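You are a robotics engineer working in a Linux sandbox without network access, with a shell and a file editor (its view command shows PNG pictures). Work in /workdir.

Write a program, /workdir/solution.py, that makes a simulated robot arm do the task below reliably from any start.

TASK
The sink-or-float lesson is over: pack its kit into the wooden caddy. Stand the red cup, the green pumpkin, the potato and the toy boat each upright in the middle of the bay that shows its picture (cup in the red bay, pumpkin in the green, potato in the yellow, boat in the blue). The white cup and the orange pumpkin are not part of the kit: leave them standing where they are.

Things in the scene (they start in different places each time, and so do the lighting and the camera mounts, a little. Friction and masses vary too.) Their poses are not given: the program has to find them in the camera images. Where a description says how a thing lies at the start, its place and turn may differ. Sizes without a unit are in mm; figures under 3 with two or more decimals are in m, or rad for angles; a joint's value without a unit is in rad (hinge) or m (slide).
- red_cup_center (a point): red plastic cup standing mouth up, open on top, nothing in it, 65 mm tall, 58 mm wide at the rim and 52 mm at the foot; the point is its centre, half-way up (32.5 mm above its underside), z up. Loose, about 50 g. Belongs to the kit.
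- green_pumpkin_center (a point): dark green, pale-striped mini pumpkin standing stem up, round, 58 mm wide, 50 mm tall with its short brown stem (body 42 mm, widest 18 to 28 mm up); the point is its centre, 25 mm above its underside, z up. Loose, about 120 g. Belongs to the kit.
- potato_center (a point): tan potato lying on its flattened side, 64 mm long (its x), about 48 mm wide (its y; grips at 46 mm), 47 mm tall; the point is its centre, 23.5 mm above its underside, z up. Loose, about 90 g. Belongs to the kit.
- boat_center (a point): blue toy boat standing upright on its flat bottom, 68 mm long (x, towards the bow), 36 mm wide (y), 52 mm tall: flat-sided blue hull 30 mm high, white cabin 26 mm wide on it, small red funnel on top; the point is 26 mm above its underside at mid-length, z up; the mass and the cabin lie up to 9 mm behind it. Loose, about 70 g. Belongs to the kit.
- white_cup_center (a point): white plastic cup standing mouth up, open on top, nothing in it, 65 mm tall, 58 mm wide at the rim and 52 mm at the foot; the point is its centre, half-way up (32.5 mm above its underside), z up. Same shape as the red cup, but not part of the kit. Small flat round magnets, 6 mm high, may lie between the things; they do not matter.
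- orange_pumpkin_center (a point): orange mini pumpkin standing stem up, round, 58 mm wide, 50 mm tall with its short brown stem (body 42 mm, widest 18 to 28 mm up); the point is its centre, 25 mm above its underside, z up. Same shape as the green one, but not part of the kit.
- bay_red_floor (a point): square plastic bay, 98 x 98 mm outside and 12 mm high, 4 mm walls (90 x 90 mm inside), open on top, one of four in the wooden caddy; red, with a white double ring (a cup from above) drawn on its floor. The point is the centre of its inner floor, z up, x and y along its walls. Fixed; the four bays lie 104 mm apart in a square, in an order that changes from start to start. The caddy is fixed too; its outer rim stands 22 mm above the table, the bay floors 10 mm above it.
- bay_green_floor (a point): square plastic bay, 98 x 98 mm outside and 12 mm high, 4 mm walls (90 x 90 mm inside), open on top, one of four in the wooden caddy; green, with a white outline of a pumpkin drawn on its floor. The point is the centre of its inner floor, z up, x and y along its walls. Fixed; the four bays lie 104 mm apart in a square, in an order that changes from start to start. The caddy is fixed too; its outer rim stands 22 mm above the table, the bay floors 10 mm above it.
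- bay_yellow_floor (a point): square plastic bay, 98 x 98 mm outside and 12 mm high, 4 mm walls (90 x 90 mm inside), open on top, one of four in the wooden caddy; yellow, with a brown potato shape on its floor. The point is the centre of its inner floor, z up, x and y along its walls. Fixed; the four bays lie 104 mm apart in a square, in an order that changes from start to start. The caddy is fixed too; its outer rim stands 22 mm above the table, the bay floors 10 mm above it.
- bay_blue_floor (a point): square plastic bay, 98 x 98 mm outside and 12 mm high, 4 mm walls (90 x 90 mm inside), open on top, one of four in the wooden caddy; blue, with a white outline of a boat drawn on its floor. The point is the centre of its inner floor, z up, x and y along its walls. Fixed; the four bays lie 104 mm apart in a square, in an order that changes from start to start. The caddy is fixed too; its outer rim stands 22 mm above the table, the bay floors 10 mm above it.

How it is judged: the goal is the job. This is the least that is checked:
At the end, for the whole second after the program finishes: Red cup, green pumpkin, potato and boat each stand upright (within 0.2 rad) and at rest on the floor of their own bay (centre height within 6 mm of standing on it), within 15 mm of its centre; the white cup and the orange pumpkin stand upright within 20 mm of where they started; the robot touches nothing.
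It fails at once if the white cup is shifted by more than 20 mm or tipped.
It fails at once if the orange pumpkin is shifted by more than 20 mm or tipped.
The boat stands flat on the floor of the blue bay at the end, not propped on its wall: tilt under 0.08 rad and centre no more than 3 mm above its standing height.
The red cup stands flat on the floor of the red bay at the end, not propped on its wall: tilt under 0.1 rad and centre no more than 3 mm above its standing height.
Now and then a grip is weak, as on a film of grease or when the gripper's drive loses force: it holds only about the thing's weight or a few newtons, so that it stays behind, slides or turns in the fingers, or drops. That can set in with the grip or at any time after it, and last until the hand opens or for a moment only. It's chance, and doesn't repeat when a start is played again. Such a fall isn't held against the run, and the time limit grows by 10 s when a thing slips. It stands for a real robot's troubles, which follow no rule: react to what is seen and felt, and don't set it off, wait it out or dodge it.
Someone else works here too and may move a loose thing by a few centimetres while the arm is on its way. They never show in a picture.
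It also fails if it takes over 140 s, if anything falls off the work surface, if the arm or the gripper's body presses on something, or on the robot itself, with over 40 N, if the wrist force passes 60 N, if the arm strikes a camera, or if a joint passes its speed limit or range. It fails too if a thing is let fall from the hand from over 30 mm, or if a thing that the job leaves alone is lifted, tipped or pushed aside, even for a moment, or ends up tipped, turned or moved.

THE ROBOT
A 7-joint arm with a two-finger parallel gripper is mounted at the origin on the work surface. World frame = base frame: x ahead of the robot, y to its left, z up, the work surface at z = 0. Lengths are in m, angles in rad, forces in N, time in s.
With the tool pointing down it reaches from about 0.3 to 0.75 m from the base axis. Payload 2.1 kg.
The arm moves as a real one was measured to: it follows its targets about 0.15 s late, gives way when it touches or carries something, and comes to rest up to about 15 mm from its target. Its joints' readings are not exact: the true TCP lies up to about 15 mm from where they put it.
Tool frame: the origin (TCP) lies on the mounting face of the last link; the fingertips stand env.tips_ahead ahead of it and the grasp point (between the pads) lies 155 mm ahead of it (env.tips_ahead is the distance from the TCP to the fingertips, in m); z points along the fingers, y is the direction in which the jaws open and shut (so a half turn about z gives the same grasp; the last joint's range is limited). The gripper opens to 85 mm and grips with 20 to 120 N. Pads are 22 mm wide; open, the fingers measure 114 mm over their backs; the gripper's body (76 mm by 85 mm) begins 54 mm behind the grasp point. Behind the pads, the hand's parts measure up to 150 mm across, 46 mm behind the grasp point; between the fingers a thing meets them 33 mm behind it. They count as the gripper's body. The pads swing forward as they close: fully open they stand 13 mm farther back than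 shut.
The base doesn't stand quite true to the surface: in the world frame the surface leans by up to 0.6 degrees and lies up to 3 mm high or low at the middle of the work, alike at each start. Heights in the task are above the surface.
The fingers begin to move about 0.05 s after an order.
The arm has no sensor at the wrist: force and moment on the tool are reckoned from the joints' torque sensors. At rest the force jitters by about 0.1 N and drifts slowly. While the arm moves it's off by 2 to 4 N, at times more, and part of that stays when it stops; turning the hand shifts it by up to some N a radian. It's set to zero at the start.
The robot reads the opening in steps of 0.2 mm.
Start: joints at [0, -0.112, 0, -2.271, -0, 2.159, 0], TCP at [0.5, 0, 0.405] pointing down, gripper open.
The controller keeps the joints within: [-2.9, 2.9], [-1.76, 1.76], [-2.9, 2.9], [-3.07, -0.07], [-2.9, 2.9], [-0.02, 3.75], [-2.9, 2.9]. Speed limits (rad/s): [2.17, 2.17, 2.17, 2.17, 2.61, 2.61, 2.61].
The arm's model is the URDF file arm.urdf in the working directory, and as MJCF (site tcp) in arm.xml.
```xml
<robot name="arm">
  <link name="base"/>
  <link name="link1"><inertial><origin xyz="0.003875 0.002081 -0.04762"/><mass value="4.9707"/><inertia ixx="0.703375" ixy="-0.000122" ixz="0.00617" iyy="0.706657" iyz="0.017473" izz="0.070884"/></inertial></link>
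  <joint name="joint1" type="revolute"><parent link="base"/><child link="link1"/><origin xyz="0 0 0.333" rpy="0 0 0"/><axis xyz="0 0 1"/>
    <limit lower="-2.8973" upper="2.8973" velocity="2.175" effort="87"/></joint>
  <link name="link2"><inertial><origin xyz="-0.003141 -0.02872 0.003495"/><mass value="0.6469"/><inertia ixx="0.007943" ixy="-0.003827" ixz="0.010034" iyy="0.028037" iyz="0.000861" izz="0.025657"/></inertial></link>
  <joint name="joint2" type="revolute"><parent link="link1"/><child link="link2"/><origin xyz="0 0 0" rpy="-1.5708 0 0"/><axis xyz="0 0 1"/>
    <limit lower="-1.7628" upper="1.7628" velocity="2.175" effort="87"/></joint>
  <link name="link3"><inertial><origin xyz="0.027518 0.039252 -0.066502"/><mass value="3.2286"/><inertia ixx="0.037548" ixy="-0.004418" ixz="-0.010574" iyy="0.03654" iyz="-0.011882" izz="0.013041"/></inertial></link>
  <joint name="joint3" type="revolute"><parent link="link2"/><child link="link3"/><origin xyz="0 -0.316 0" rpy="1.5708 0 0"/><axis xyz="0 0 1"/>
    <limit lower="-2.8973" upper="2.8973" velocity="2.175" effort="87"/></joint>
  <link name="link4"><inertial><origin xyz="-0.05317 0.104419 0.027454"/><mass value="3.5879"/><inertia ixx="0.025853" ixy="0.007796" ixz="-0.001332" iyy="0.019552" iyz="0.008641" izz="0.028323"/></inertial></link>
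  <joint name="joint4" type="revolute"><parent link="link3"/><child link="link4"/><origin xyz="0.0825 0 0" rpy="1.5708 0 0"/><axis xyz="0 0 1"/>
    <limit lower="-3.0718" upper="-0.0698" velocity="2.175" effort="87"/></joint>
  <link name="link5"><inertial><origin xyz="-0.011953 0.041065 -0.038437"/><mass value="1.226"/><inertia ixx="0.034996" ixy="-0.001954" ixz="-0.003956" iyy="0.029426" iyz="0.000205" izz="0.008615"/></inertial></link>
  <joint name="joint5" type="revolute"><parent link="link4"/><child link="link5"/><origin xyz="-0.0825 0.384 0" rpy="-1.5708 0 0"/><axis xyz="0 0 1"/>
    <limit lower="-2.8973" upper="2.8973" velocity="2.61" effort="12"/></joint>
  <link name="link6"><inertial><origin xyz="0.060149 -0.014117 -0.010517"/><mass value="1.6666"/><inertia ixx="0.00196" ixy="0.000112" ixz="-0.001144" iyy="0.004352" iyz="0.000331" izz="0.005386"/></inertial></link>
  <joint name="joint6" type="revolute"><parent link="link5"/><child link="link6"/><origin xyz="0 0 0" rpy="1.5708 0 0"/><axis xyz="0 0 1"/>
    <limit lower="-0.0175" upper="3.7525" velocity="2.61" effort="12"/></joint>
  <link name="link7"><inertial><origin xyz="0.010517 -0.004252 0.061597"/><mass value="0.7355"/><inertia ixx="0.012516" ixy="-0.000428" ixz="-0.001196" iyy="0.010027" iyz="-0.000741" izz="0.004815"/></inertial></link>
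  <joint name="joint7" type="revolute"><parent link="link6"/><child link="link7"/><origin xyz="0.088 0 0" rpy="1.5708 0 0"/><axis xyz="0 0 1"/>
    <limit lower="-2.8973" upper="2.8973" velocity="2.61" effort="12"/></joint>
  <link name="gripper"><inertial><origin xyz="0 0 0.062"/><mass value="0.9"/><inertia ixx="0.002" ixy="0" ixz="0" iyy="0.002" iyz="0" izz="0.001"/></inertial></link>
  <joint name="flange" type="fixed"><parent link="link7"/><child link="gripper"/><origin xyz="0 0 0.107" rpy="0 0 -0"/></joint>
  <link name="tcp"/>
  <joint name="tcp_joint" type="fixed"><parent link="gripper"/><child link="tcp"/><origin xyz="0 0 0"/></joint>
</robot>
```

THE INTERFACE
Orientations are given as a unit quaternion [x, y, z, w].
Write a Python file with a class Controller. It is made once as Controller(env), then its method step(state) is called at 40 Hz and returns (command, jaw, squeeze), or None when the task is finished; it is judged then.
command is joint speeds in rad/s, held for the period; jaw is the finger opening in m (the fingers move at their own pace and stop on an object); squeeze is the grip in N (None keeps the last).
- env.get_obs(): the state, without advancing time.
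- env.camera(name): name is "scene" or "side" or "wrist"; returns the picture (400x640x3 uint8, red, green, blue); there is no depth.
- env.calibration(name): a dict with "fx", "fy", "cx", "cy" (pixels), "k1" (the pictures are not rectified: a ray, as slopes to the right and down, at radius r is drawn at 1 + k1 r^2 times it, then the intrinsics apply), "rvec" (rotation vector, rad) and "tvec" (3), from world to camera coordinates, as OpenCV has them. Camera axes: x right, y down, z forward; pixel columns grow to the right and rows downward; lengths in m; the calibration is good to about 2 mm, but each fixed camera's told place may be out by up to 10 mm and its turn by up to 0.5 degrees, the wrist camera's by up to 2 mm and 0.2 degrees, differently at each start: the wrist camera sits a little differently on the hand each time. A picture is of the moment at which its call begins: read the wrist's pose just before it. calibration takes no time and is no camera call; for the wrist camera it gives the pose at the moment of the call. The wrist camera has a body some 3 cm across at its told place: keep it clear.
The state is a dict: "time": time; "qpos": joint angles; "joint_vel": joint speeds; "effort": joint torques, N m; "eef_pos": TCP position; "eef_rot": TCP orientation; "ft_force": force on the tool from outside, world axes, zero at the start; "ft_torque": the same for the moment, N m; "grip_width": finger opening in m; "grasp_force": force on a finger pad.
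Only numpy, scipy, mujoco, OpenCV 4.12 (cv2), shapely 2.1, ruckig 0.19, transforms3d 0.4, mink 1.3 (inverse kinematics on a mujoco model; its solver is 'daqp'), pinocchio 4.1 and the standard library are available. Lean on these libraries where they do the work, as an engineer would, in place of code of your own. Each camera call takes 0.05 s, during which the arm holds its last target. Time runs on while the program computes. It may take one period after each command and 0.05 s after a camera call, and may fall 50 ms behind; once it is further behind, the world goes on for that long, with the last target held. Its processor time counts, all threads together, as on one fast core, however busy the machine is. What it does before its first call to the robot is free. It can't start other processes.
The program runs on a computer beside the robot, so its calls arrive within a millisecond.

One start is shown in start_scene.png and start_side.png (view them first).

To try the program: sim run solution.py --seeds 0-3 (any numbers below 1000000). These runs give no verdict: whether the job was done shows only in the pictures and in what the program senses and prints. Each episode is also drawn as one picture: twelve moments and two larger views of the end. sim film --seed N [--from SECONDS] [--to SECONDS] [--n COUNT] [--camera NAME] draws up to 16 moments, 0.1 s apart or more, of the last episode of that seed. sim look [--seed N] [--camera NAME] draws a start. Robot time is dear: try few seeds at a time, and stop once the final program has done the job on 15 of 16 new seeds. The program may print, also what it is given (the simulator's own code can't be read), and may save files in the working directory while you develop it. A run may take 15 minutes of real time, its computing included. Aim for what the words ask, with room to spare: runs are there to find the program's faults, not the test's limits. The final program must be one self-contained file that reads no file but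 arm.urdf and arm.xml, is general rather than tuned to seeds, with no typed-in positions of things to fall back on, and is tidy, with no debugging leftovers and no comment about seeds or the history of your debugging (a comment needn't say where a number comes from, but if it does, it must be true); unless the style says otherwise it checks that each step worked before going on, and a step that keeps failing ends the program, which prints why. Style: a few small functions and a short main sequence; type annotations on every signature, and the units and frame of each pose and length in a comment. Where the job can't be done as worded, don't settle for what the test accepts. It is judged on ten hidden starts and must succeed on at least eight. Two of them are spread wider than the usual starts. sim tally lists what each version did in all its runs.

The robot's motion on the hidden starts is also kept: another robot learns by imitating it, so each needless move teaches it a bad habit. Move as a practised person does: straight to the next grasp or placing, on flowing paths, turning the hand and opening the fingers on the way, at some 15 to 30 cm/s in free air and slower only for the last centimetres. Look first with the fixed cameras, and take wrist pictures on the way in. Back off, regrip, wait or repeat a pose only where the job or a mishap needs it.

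View /workdir/start_scene.png

View /workdir/start_side.png

```bash
cd /workdir; ls -la; cat arm.xml; sim --help; sim run --help; sim look --help; sim film --help; nproc; python -V
```

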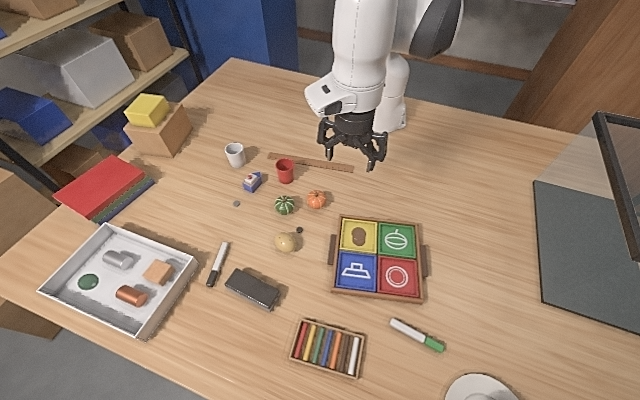

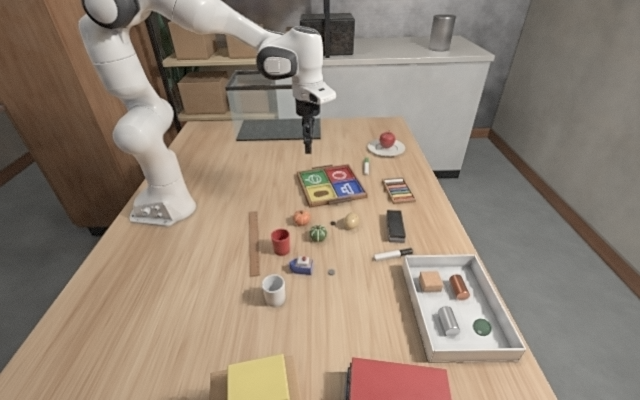

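```text
total 732
drwxr-xr-x  3 agent agent   4096 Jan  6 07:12 .
drwxr-xr-x 23 root  root    4096 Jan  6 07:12 ..
-rw-r--r--  1 agent agent   3558 Jan  1  1970 arm.urdf
-rw-r--r--  1 agent agent   2530 Jan  1  1970 arm.xml
drwxr-xr-x  2 agent agent   4096 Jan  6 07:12 pics
-rw-r--r--  1 agent agent 399197 Jan  1  1970 start_scene.png
-rw-r--r--  1 agent agent 324123 Jan  1  1970 start_side.png
<mujoco model="arm">
  <compiler angle="radian" eulerseq="XYZ"/>
  <worldbody>
    <body name="link1" pos="0 0 0.333" euler="0 0 0">
      <joint name="joint1" axis="0 0 1" range="-2.8973 2.8973" armature="0.135"/>
      <inertial pos="0.003875 0.002081 -0.04762" mass="4.9707" fullinertia="0.703375 0.706657 0.070884 -0.000122 0.00617 0.017473"/>
      <body name="link2" pos="0 0 0" euler="-1.5708 0 0">
        <joint name="joint2" axis="0 0 1" range="-1.7628 1.7628" armature="0.271"/>
        <inertial pos="-0.003141 -0.02872 0.003495" mass="0.6469" fullinertia="0.007943 0.028037 0.025657 -0.003827 0.010034 0.000861"/>
        <body name="link3" pos="0 -0.316 0" euler="1.5708 0 0">
          <joint name="joint3" axis="0 0 1" range="-2.8973 2.8973" armature="0.0984"/>
          <inertial pos="0.027518 0.039252 -0.066502" mass="3.2286" fullinertia="0.037548 0.03654 0.013041 -0.004418 -0.010574 -0.011882"/>
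          <body name="link4" pos="0.0825 0 0" euler="1.5708 0 0">
            <joint name="joint4" axis="0 0 1" range="-3.0718 -0.0698" armature="0.0771"/>
            <inertial pos="-0.05317 0.104419 0.027454" mass="3.5879" fullinertia="0.025853 0.019552 0.028323 0.007796 -0.001332 0.008641"/>
            <body name="link5" pos="-0.0825 0.384 0" euler="-1.5708 0 0">
              <joint name="joint5" axis="0 0 1" range="-2.8973 2.8973" armature="0.0378"/>
              <inertial pos="-0.011953 0.041065 -0.038437" mass="1.226" fullinertia="0.034996 0.029426 0.008615 -0.001954 -0.003956 0.000205"/>
              <body name="link6" pos="0 0 0" euler="1.5708 0 0">
                <joint name="joint6" axis="0 0 1" range="-0.0175 3.7525" armature="0.0402"/>
                <inertial pos="0.060149 -0.014117 -0.010517" mass="1.6666" fullinertia="0.00196 0.004352 0.005386 0.000112 -0.001144 0.000331"/>
                <body name="link7" pos="0.088 0 0" euler="1.5708 0 0">
                  <joint name="joint7" axis="0 0 1" range="-2.8973 2.8973" armature="0.0228"/>
                  <inertial pos="0.010517 -0.004252 0.061597" mass="0.7355" fullinertia="0.012516 0.010027 0.004815 -0.000428 -0.001196 -0.000741"/>
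                  <body name="gripper" pos="0 0 0.107" euler="0 0 -0">
                    <inertial pos="0 0 0.062" mass="0.9" diaginertia="0.002 0.002 0.001"/>
                    <site name="tcp" pos="0 0 0"/>
                  </body>
                </body>
              </body>
            </body>
          </body>
        </body>
      </body>
    </body>
  </worldbody>
</mujoco>usage: sim [-h] {run,look,film,tally} ...

positional arguments:
  {run,look,film,tally}

options:
  -h, --help            show this help message and exit
usage: sim run [-h] [--seeds SEEDS] [--film] program

positional arguments:
  program

options:
  -h, --help     show this help message and exit
  --seeds SEEDS
  --film
usage: sim look [-h] [--seed SEED] [--camera CAMERA]

options:
  -h, --help       show this help message and exit
  --seed SEED
  --camera CAMERA
usage: sim film [-h] [--seed SEED] [--from START] [--to STOP] [--n N]
                [--camera CAMERA]

options:
  -h, --help       show this help message and exit
  --seed SEED
  --from START
  --to STOP
  --n N
  --camera CAMERA
4
Python 3.13.15
```

```bash
cd /workdir; mkdir -p d; cat > grab.py <<'E'
import numpy as np, cv2, pickle, time, os, glob
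class Controller:
    def __init__(s, env):
        s.env=env
        n=len(glob.glob('d/s*.pkl'))
        d={'obs':env.get_obs(),'tips':env.tips_ahead}
        for c in ('scene','side','wrist'):
            d[c+'_cal']=env.calibration(c); d[c]=env.camera(c)
        pickle.dump(d,open(f'd/s{n:03d}.pkl','wb'))
        if n==0: print({k:v for k,v in d.items() if k not in('scene','side','wrist')}, dir(env))
    def step(s,st): return None
E
time sim run grab.py --seeds 0-0; ls d pics; sim look --seed 1 --camera wrist; sim tally
```

```text
seed 0: ran (1.45 s)
  peaks (forces smoothed over 0.04 s; joint_speed as a share of its limit): {'wrist_N': 0.03, 'joint_speed': 0.0}
  printed:
    {'obs': {'time': 0.0, 'qpos': array([-1.38465292e-05, -1.10705751e-01,  2.64488759e-05, -2.27095870e+00,
           -2.94916434e-07,  2.15922760e+00,  2.59714998e-05]), 'joint_vel': array([-1.29993601e-03, -5.95873116e-04, -1.52763560e-03, -3.65648618e-05,
            4.75785260e-04,  2.12566586e-03,  2.93550179e-05]), 'effort': array([  0.05021719, -26.21414464,  -0.05479365,  22.62812842,
             0.58023528,   2.49721323,  -0.05438805]), 'eef_pos': array([5.00033393e-01, 6.41683627e-06, 4.04198288e-01]), 'eef_rot': array([ 9.99999869e-01, -6.68436918e-06, -5.12674978e-04,  1.59349455e-06]), 'ft_force': array([0., 0., 0.]), 'ft_torque': array([-0.00186037, -0.00120336, -0.00279829]), 'grasp_force': 0.0, 'grip_width': 0.085462}, 'tips': 0.1734, 'scene_cal': {'fx': 280.9679302901446, 'fy': 280.9679302901446, 'cx': 323.84214213713835, 'cy': 203.62190872702163, 'k1': 0.010165332535659537, 'rvec': array([ 1.57486531,  2.19404466, -0.67617872]), 'tvec': array([ 0.20219032, -0.35018145,  1.10352789])}, 'side_cal': {'fx': 334.67798699625087, 'fy': 334.67798699625087, 'cx': 315.18046899122396, 'cy': 198.93276140661249, 'k1': 0.010772992823740595, 'rvec': array([ 2.20775977,  0.01773013, -0.01264871]), 'tvec': array([-0.51633642,  0.00499739,  1.22469438])}, 'wrist_cal': {'fx': 396.9519594970349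, 'fy': 396.9519594970349, 'cx': 323.10890645929453, 'cy': 200.15680791142736, 'k1': -0.02076210875760368, 'rvec': array([-2.04368134, -2.04079991, -0.34009766]), 'tvec': array([-4.83292788e-06, -5.14152750e-01,  2.18714355e-01])}} ['MotionError', '__class__', '__delattr__', '__dict__', '__dir__', '__doc__', '__eq__', '__format__', '__ge__', '__getattribute__', '__getstate__', '__gt__', '__hash__', '__init__', '__init_subclass__', '__le__', '__lt__', '__module__', '__ne__', '__new__', '__reduce__', '__reduce_ex__', '__repr__', '__setattr__', '__sizeof__', '__str__', '__subclasshook__', '__weakref__', 'calibration', 'camera', 'get_obs', 'tips_ahead']
1 run
d:
s000.pkl

pics:
picture: /workdir/pics/look_1.png
version 1, grab.py: 1 runs, on seeds 0; peak wrist force 0 N, highest fall 0 mm, largest shift of a thing to be left alone 0 mm
The program as it stands hasn't run.

real	0m17.432s
user	0m0.081s
sys	0m0.008s
```

```bash
cd /workdir; time sim run grab.py --seeds 1-11 | grep -c ran; cat > mont.py <<'E'
import pickle,cv2,numpy as np,glob
D=[pickle.load(open(f,'rb')) for f in sorted(glob.glob('d/s*.pkl'))]
for c in('scene','side','wrist'):
    ims=[d[c][:,:,::-1] for d in D[:12]]
    cv2.imwrite(f'pics/m_{c}.png',np.vstack([np.hstack(ims[i:i+3]) for i in range(0,12,3)]))
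for d in D:
  for c in('scene','side','wrist'):
    k=d[c+'_cal'];R=cv2.Rodrigues(k['rvec'])[0];print(c,(-R.T@k['tvec']).round(3),R[2].round(3),round(k['fx']),end=' | ')
  print()
E
python mont.py
```

View /workdir/pics/m_scene.png

View /workdir/pics/m_side.png

View /workdir/pics/m_wrist.png

```text
11

real	0m42.974s
user	0m0.073s
sys	0m0.014s
Traceback (most recent call last):
  File "/workdir/mont.py", line 5, in <module>
    cv2.imwrite(f'pics/m_{c}.png',np.vstack([np.hstack(ims[i:i+3]) for i in range(0,12,3)]))
                                             ~~~~~~~~~^^^^^^^^^^^^
ValueError: need at least one array to concatenate
```

```text
The path /workdir/pics/m_scene.png does not exist. Please provide a valid path.
```

```text
The path /workdir/pics/m_side.png does not exist. Please provide a valid path.
```

```text
The path /workdir/pics/m_wrist.png does not exist. Please provide a valid path.
```

```bash
cd /workdir; ls -la d pics
```

```text
d:
total 9016
drwxr-xr-x 2 agent agent    4096 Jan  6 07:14 .
drwxr-xr-x 4 agent agent    4096 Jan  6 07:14 ..
-rw-r--r-- 1 agent agent 2305538 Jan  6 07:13 s000.pkl
-rw-r--r-- 1 agent agent 2305538 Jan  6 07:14 s001.pkl
-rw-r--r-- 1 agent agent 2305538 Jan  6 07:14 s002.pkl
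-rw-r--r-- 1 agent agent 2305538 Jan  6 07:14 s003.pkl

pics:
total 344
drwxr-xr-x 2 agent agent   4096 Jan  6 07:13 .
drwxr-xr-x 4 agent agent   4096 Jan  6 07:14 ..
-rw-r--r-- 1 agent agent 343671 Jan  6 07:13 look_1.png
```

```bash
cd /workdir; rm d/*; sed -i "s|n=len(glob.glob('d/s\*.pkl'))|n=int(env.calibration('scene')['fx']*1e4)%100000; print(n)|; s|{n:03d}|{n:05d}|" grab.py; sim run grab.py --seeds 0-11 | grep -v -e peaks -e printed | paste - -; python mont.py
```

View /workdir/pics/m_scene.png

View /workdir/pics/m_side.png

View /workdir/pics/m_wrist.png

```text
seed 0: ran (1.45 s)	    9679
seed 1: ran (1.45 s)	    9679
seed 2: ran (1.45 s)	    9679
seed 3: ran (1.45 s)	    9679
seed 4: ran (1.45 s)	    9679
seed 5: ran (1.45 s)	    9679
seed 6: ran (1.45 s)	    9679
seed 7: ran (1.45 s)	    9679
seed 8: ran (1.45 s)	    9679
seed 9: ran (1.45 s)	    9679
seed 10: ran (1.45 s)	    9679
seed 11: ran (1.45 s)	    9679
12 run	
Traceback (most recent call last):
  File "/workdir/mont.py", line 5, in <module>
    cv2.imwrite(f'pics/m_{c}.png',np.vstack([np.hstack(ims[i:i+3]) for i in range(0,12,3)]))
                                             ~~~~~~~~~^^^^^^^^^^^^
ValueError: need at least one array to concatenate
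```

```text
The path /workdir/pics/m_scene.png does not exist. Please provide a valid path.
```

```text
The path /workdir/pics/m_side.png does not exist. Please provide a valid path.
```

```text
The path /workdir/pics/m_wrist.png does not exist. Please provide a valid path.
```

```bash
cd /workdir; rm d/*; sed -i "s|\['fx'\]\*1e4|['tvec'][2]*1e7|" grab.py; sim run grab.py --seeds 0-11 | grep -v -e peaks -e printed | paste - - | tee seedmap.txt; python - <<'E'
import re,os
for l in open('seedmap.txt'):
    m=re.match(r'seed (\d+).*\s(\d+)$',l.strip())
    if m: os.rename(f'd/s{int(m[2]):05d}.pkl',f'd/s_{int(m[1]):03d}.pkl')
E
python mont.py
```

View /workdir/pics/m_scene.png

View /workdir/pics/m_side.png

View /workdir/pics/m_wrist.png

```text
seed 0: ran (1.45 s)	    35278
seed 1: ran (1.45 s)	    98046
seed 2: ran (1.45 s)	    5835
seed 3: ran (1.45 s)	    7563
seed 4: ran (1.45 s)	    324
seed 5: ran (1.45 s)	    30642
seed 6: ran (1.45 s)	    95447
seed 7: ran (1.45 s)	    66489
seed 8: ran (1.45 s)	    39204
seed 9: ran (1.45 s)	    95513
seed 10: ran (1.45 s)	    28532
seed 11: ran (1.45 s)	    10930
12 run	
scene [0.935 0.092 0.707] [-0.542 -0.173 -0.823] 281 | side [ 0.535 -0.972  0.731] [-0.016  0.804 -0.595] 335 | wrist [ 0.415 -0.001  0.374] [ 0.324 -0.001 -0.946] 397 | 
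scene [0.939 0.072 0.664] [-0.563 -0.141 -0.814] 281 | side [ 0.535 -0.958  0.746] [-0.015  0.795 -0.607] 335 | wrist [ 0.415 -0.001  0.374] [ 0.324 -0.001 -0.946] 397 | 
scene [0.953 0.101 0.688] [-0.546 -0.198 -0.814] 281 | side [ 0.533 -0.952  0.768] [ 0.     0.78  -0.626] 335 | wrist [ 0.415 -0.001  0.374] [ 0.324 -0.001 -0.946] 397 | 
scene [0.953 0.087 0.69 ] [-0.547 -0.181 -0.817] 281 | side [ 0.515 -0.945  0.734] [-0.005  0.795 -0.606] 335 | wrist [ 0.415 -0.001  0.374] [ 0.324 -0.001 -0.946] 397 | 
scene [0.95  0.111 0.693] [-0.576 -0.176 -0.798] 281 | side [ 0.551 -0.987  0.761] [-0.053  0.797 -0.602] 335 | wrist [ 0.415 -0.001  0.374] [ 0.324 -0.001 -0.946] 397 | 
scene [0.943 0.082 0.691] [-0.542 -0.179 -0.821] 281 | side [ 0.516 -0.962  0.754] [-0.009  0.804 -0.595] 335 | wrist [ 0.415 -0.001  0.374] [ 0.324 -0.001 -0.946] 397 | 
scene [0.937 0.09  0.699] [-0.544 -0.159 -0.824] 281 | side [ 0.534 -0.968  0.747] [-0.024  0.805 -0.592] 335 | wrist [ 0.415 -0.001  0.374] [ 0.324 -0.001 -0.946] 397 | 
scene [0.927 0.078 0.665] [-0.55  -0.179 -0.816] 281 | side [ 0.516 -0.974  0.754] [-0.019  0.796 -0.605] 335 | wrist [ 0.415 -0.001  0.374] [ 0.324 -0.001 -0.946] 397 | 
scene [0.97  0.094 0.664] [-0.597 -0.199 -0.777] 281 | side [ 0.549 -0.973  0.772] [-0.027  0.794 -0.608] 335 | wrist [ 0.415 -0.001  0.374] [ 0.324 -0.001 -0.946] 397 | 
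scene [0.939 0.101 0.677] [-0.555 -0.182 -0.812] 281 | side [ 0.548 -0.954  0.752] [-0.024  0.795 -0.606] 335 | wrist [ 0.415 -0.001  0.374] [ 0.324 -0.001 -0.946] 397 | 
scene [0.938 0.101 0.69 ] [-0.522 -0.174 -0.835] 281 | side [ 0.552 -0.95   0.773] [-0.028  0.79  -0.612] 335 | wrist [ 0.415 -0.001  0.374] [ 0.324 -0.001 -0.946] 397 | 
scene [0.928 0.11  0.689] [-0.55  -0.199 -0.811] 281 | side [ 0.544 -0.975  0.778] [-0.043  0.793 -0.607] 335 | wrist [ 0.415 -0.001  0.374] [ 0.324 -0.001 -0.946] 397 |
```

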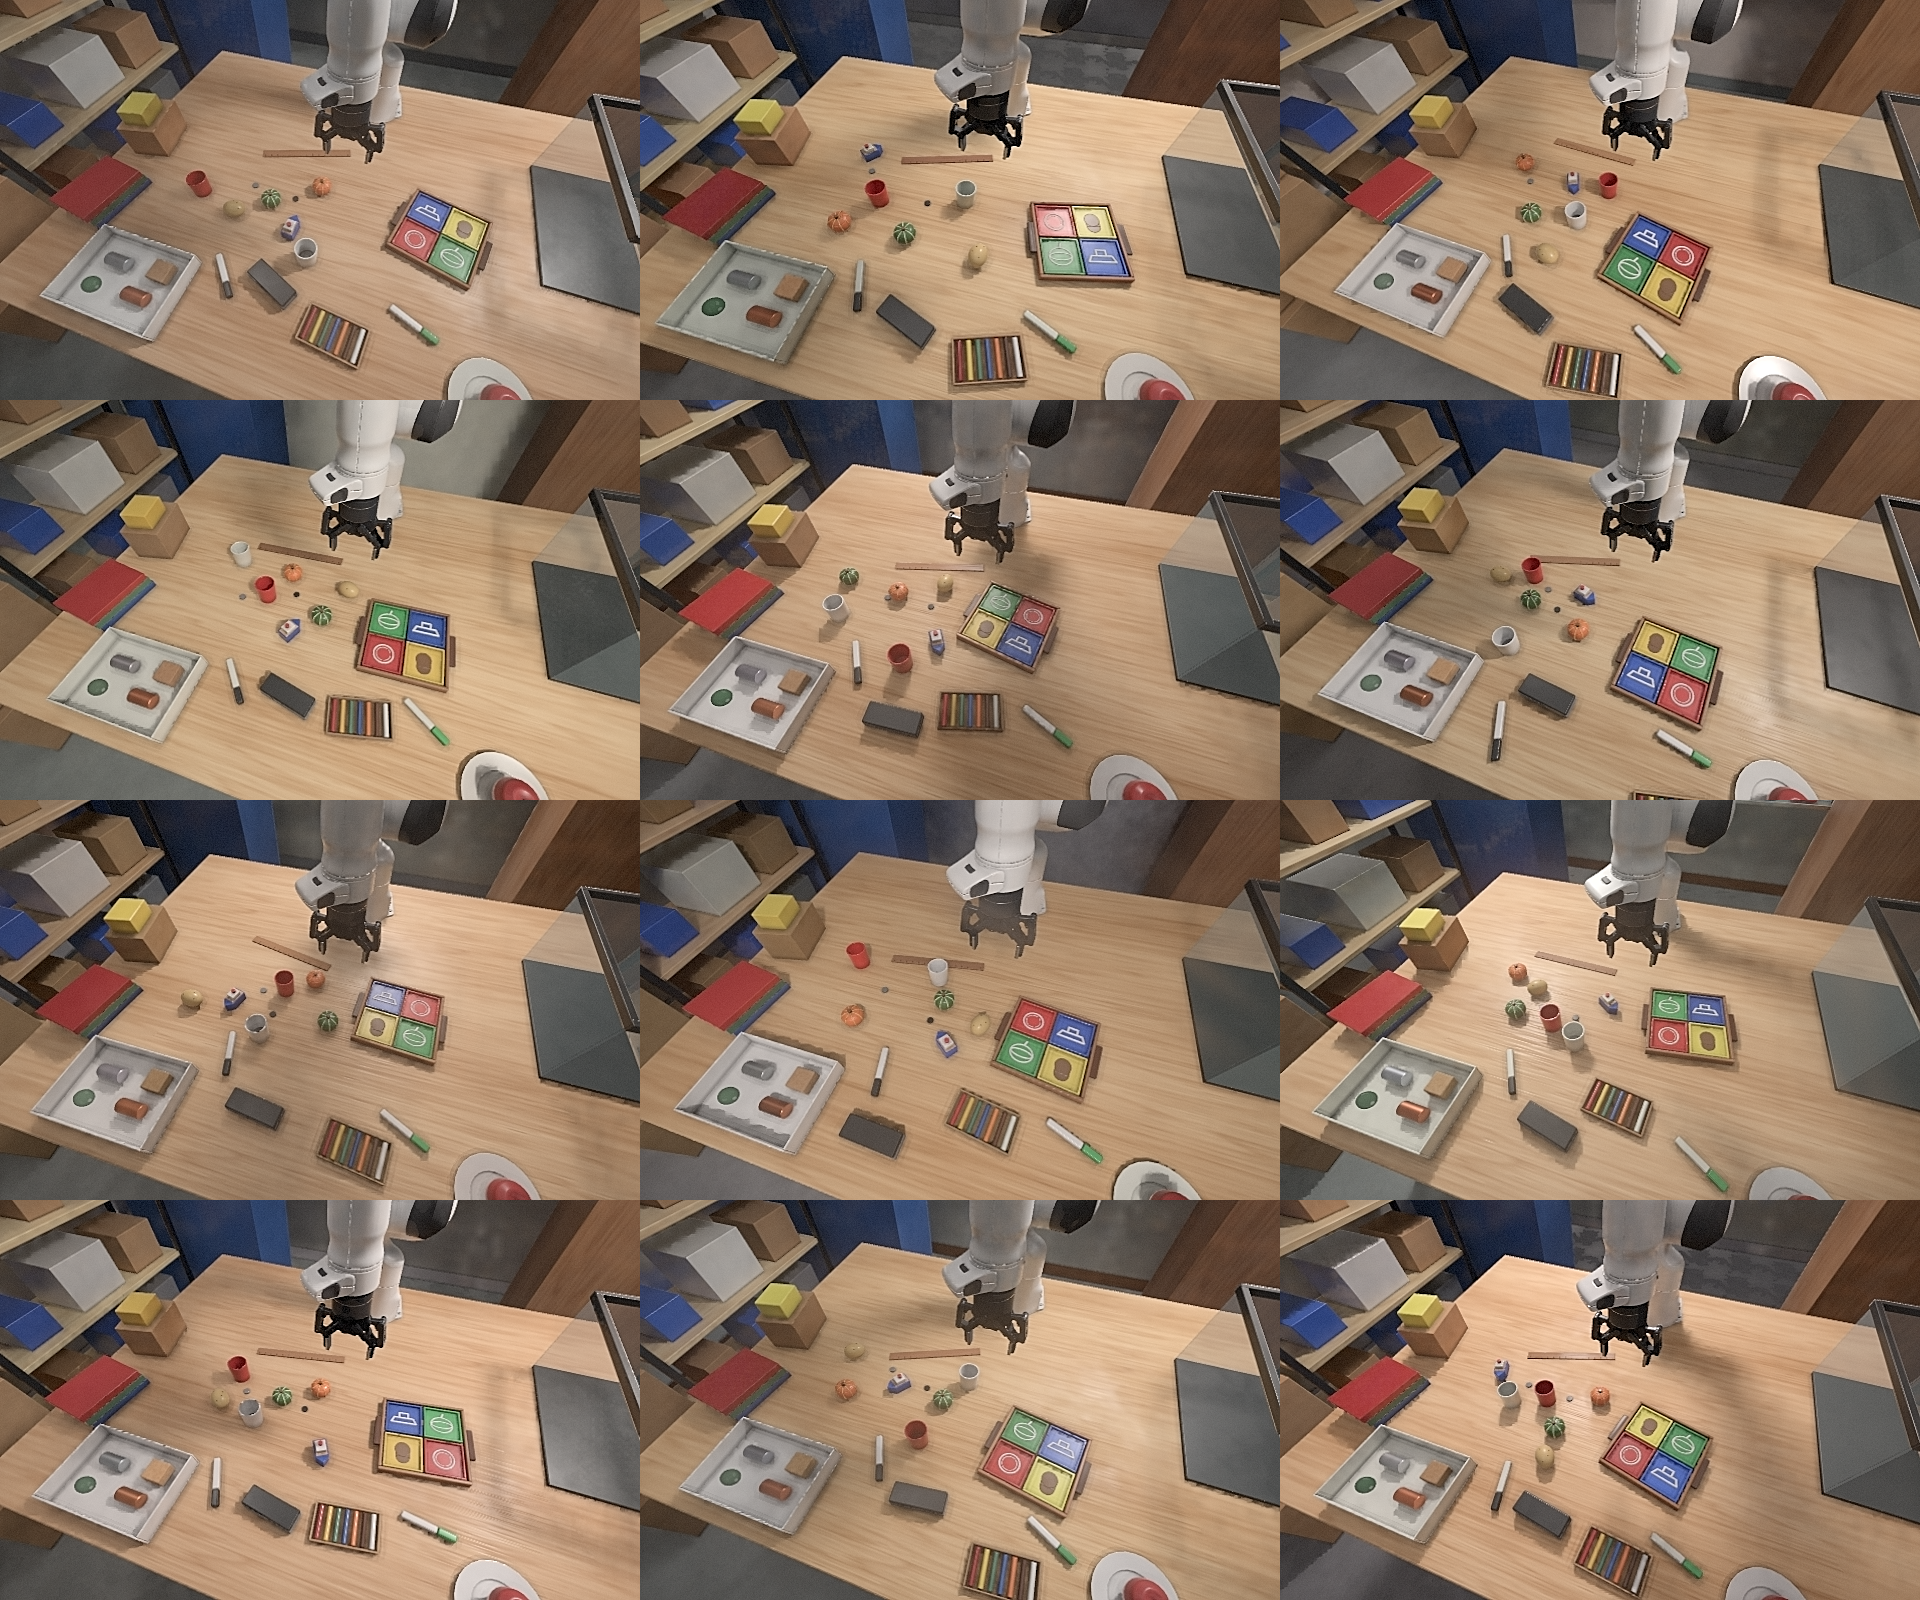

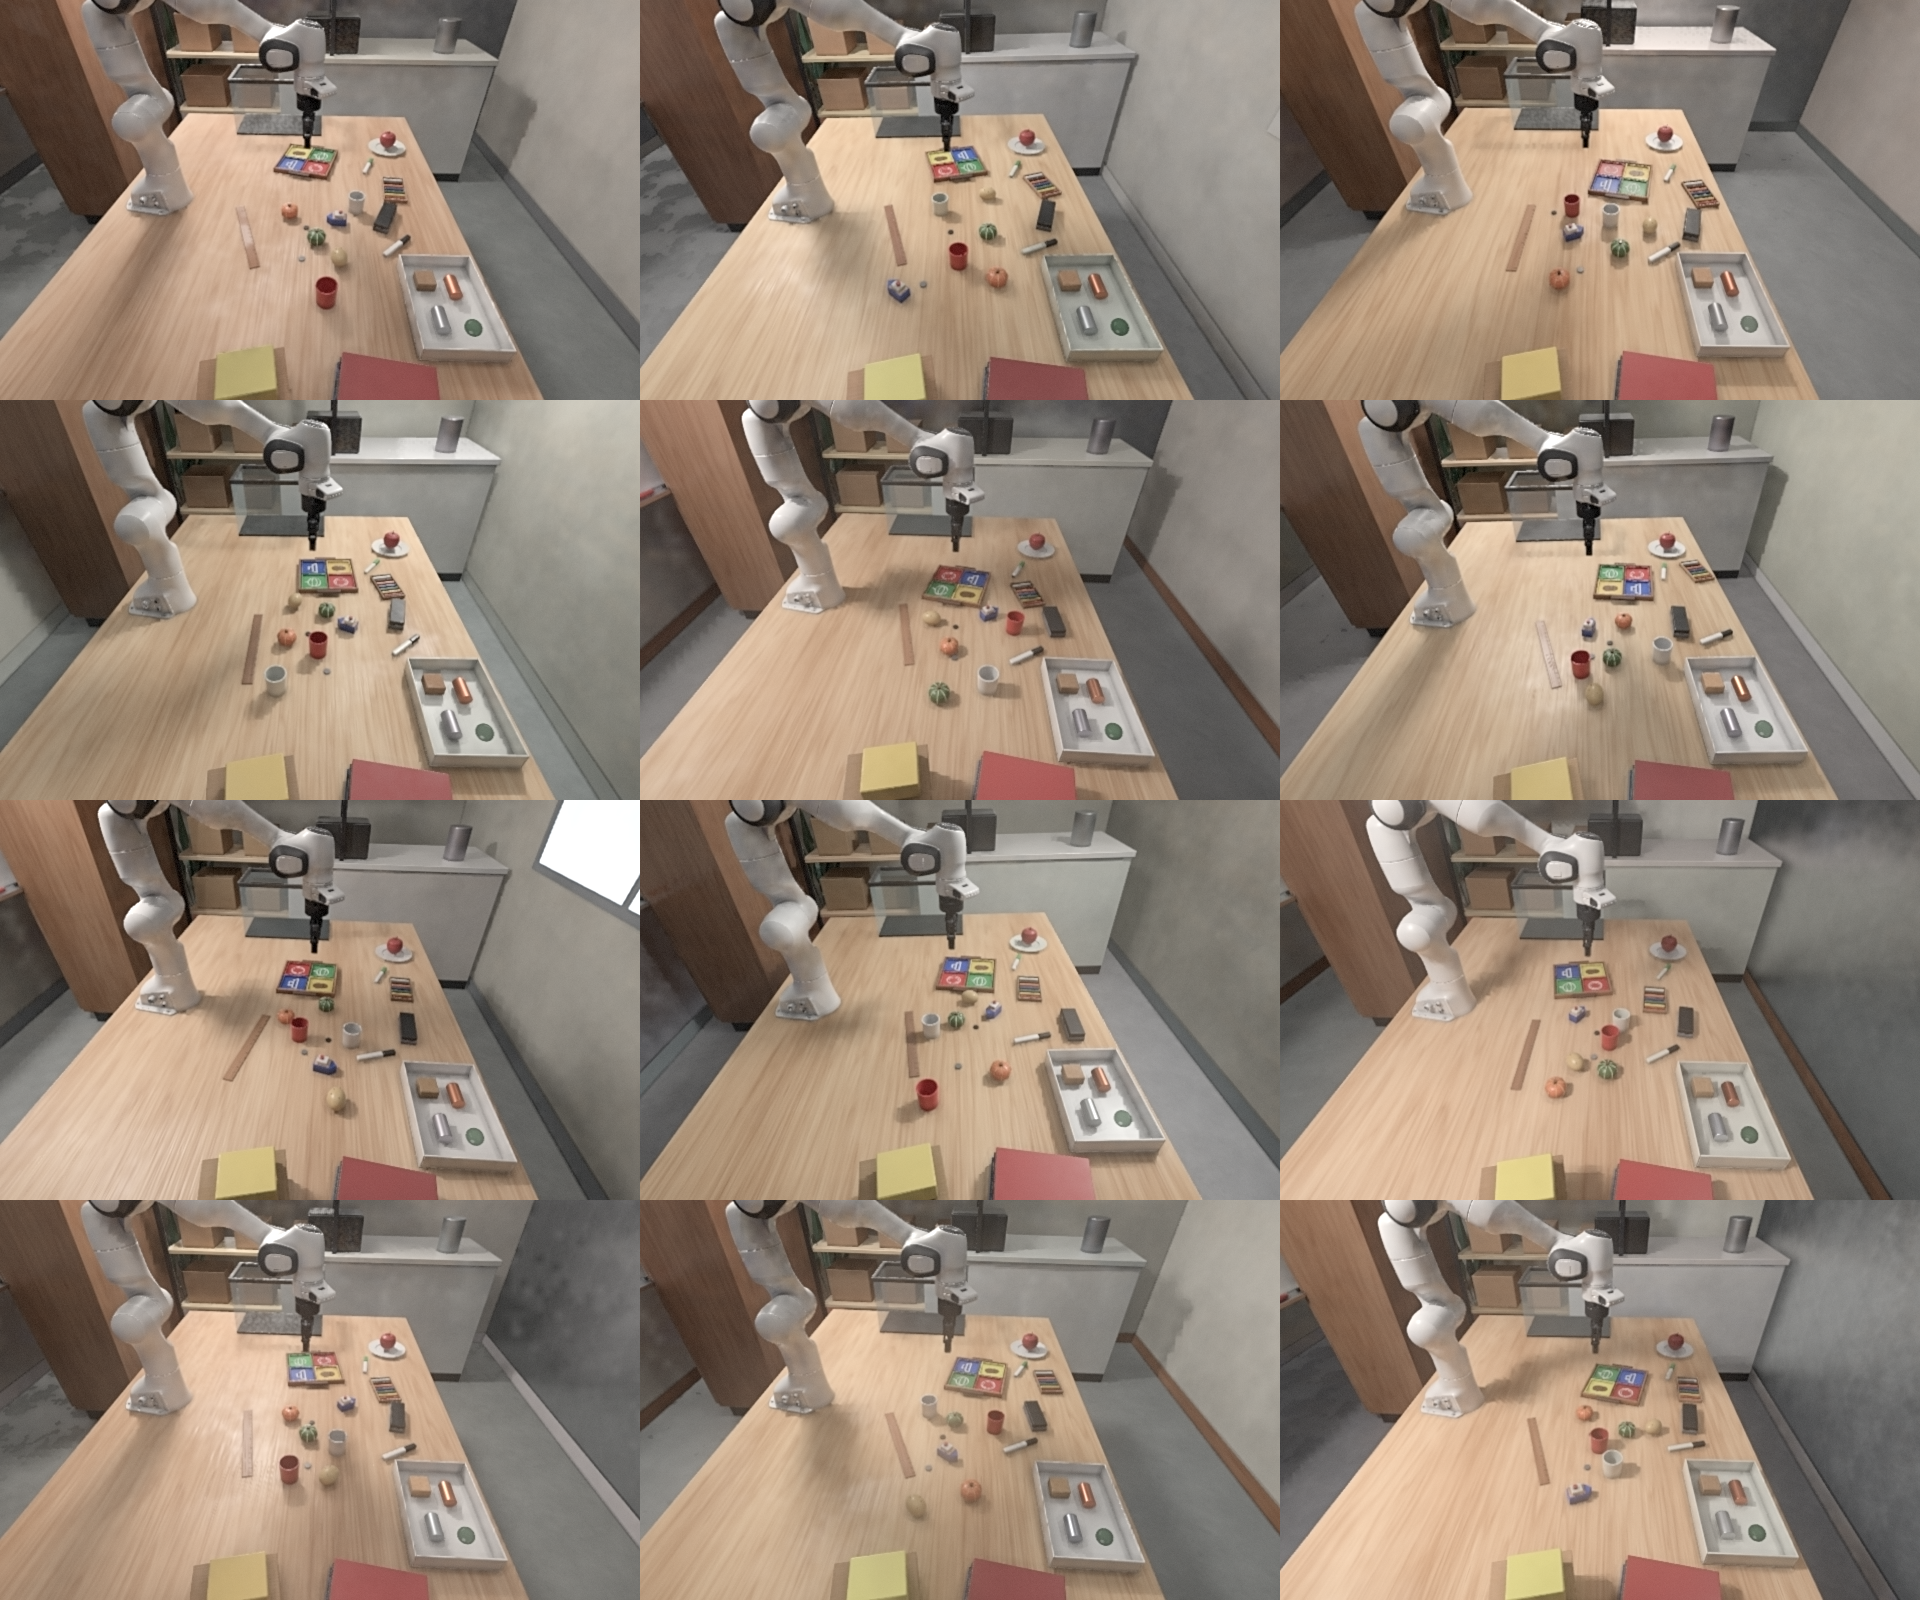

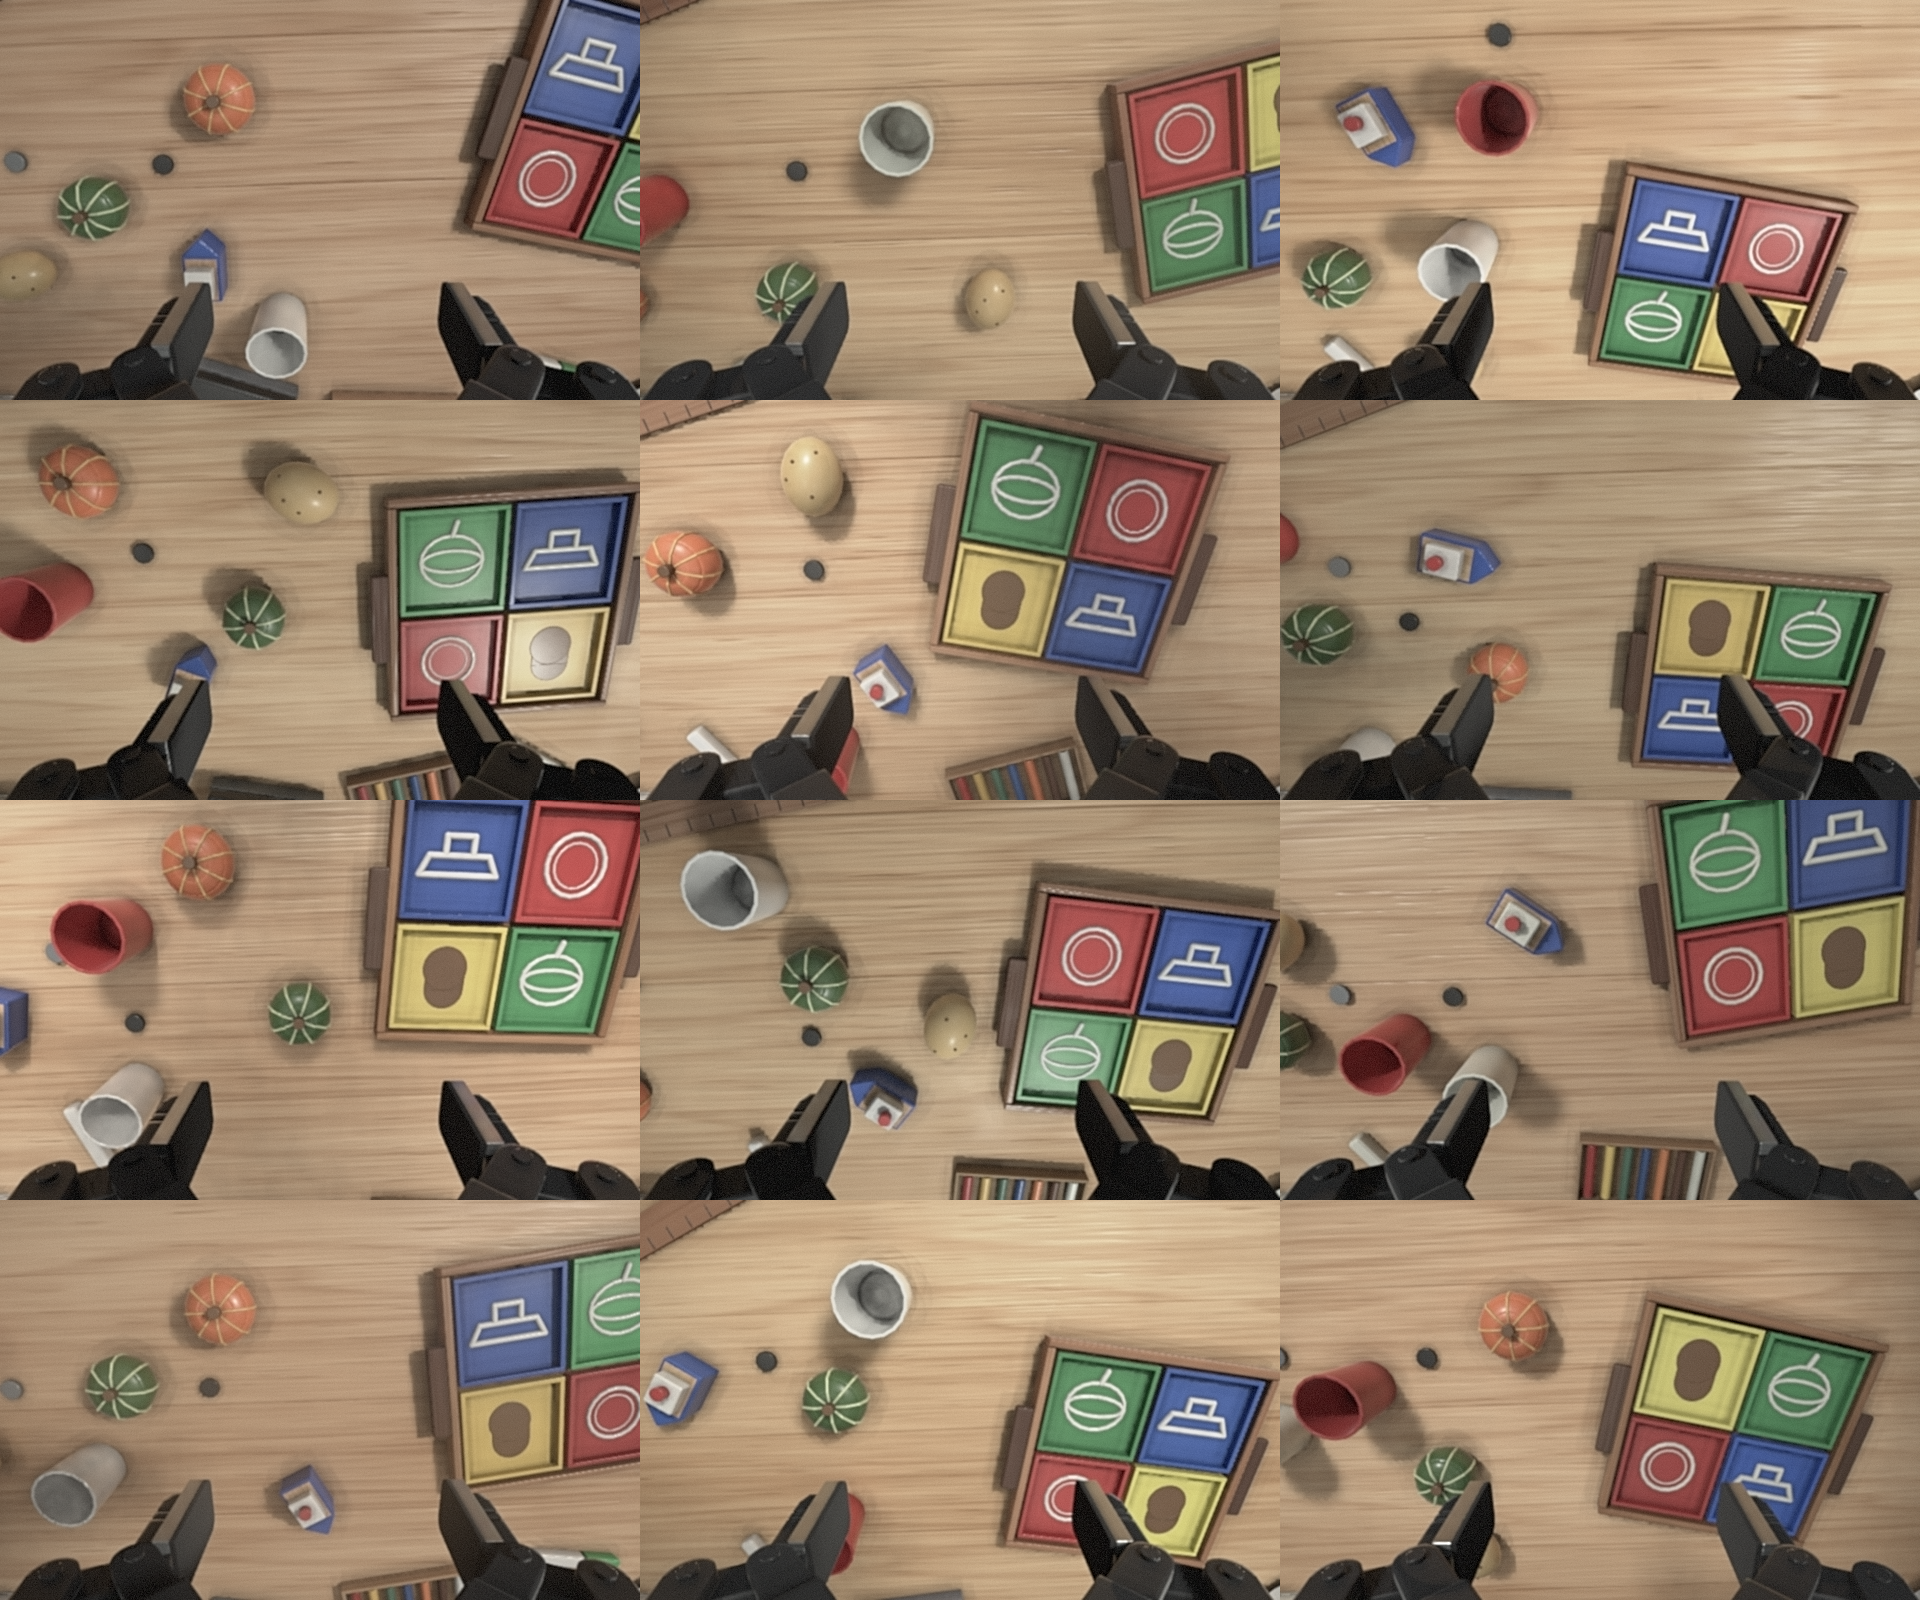

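```bash
cd /workdir; cat > ortho.py <<'E'
import pickle,cv2,numpy as np,glob
D=[pickle.load(open(f,'rb')) for f in sorted(glob.glob('d/s_*.pkl'))]
def proj(k,P):
    R=cv2.Rodrigues(k['rvec'])[0]; c=P@R.T+k['tvec']; s=c[...,:2]/c[...,2:]
    s=s*(1+k['k1']*(s**2).sum(-1,keepdims=True)); return s*[k['fx'],k['fy']]+[k['cx'],k['cy']]
def ortho(d,c,z=.025,res=.002):
    X,Y=np.meshgrid(np.arange(.2,.85,res),np.arange(-.55,.45,res),indexing='ij')
    uv=proj(d[c+'_cal'],np.stack([X,Y,X*0+z],-1)).astype('f4')
    return cv2.remap(d[c],uv[...,0],uv[...,1],cv2.INTER_LINEAR)
def feat(im):
    L=np.log(cv2.GaussianBlur(im.astype('f4'),(0,0),1)+4)
    a=L[...,0]-L[...,1]; b=L[...,1]-L[...,2]
    return a,b,L[...,1]
if __name__=='__main__':
  rows=[]
  for d in D[:5]:
    r=[]
    for c in('scene','side'):
        o=ortho(d,c); a,b,l=feat(o); ma,mb,ml=[np.median(v[50:250,50:400]) for v in(a,b,l)]
        print(c,ma,mb,ml)
        f=np.stack([128+(b-mb)*500,128+(a-ma)*0,128+(a-ma)*700],-1).clip(0,255).astype('u1')
        r+=[o[...,::-1],f]
    rows.append(np.hstack(r))
  cv2.imwrite('pics/o.png',np.vstack(rows))
E
python ortho.py
```

View /workdir/pics/o.png

```text
scene 0.19535804 0.204216 5.0356073
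side 0.16487932 0.1477325 5.18421
scene 0.18463588 0.23866606 5.088045
side 0.14646268 0.18373394 5.15921
scene 0.21232438 0.26394296 5.0185747
side 0.16330075 0.1832335 5.1654882
scene 0.1786046 0.24695444 5.1014404
side 0.13293624 0.17032862 5.1801844
scene 0.18757796 0.21220303 5.0562882
side 0.16508865 0.18169093 4.988652
```

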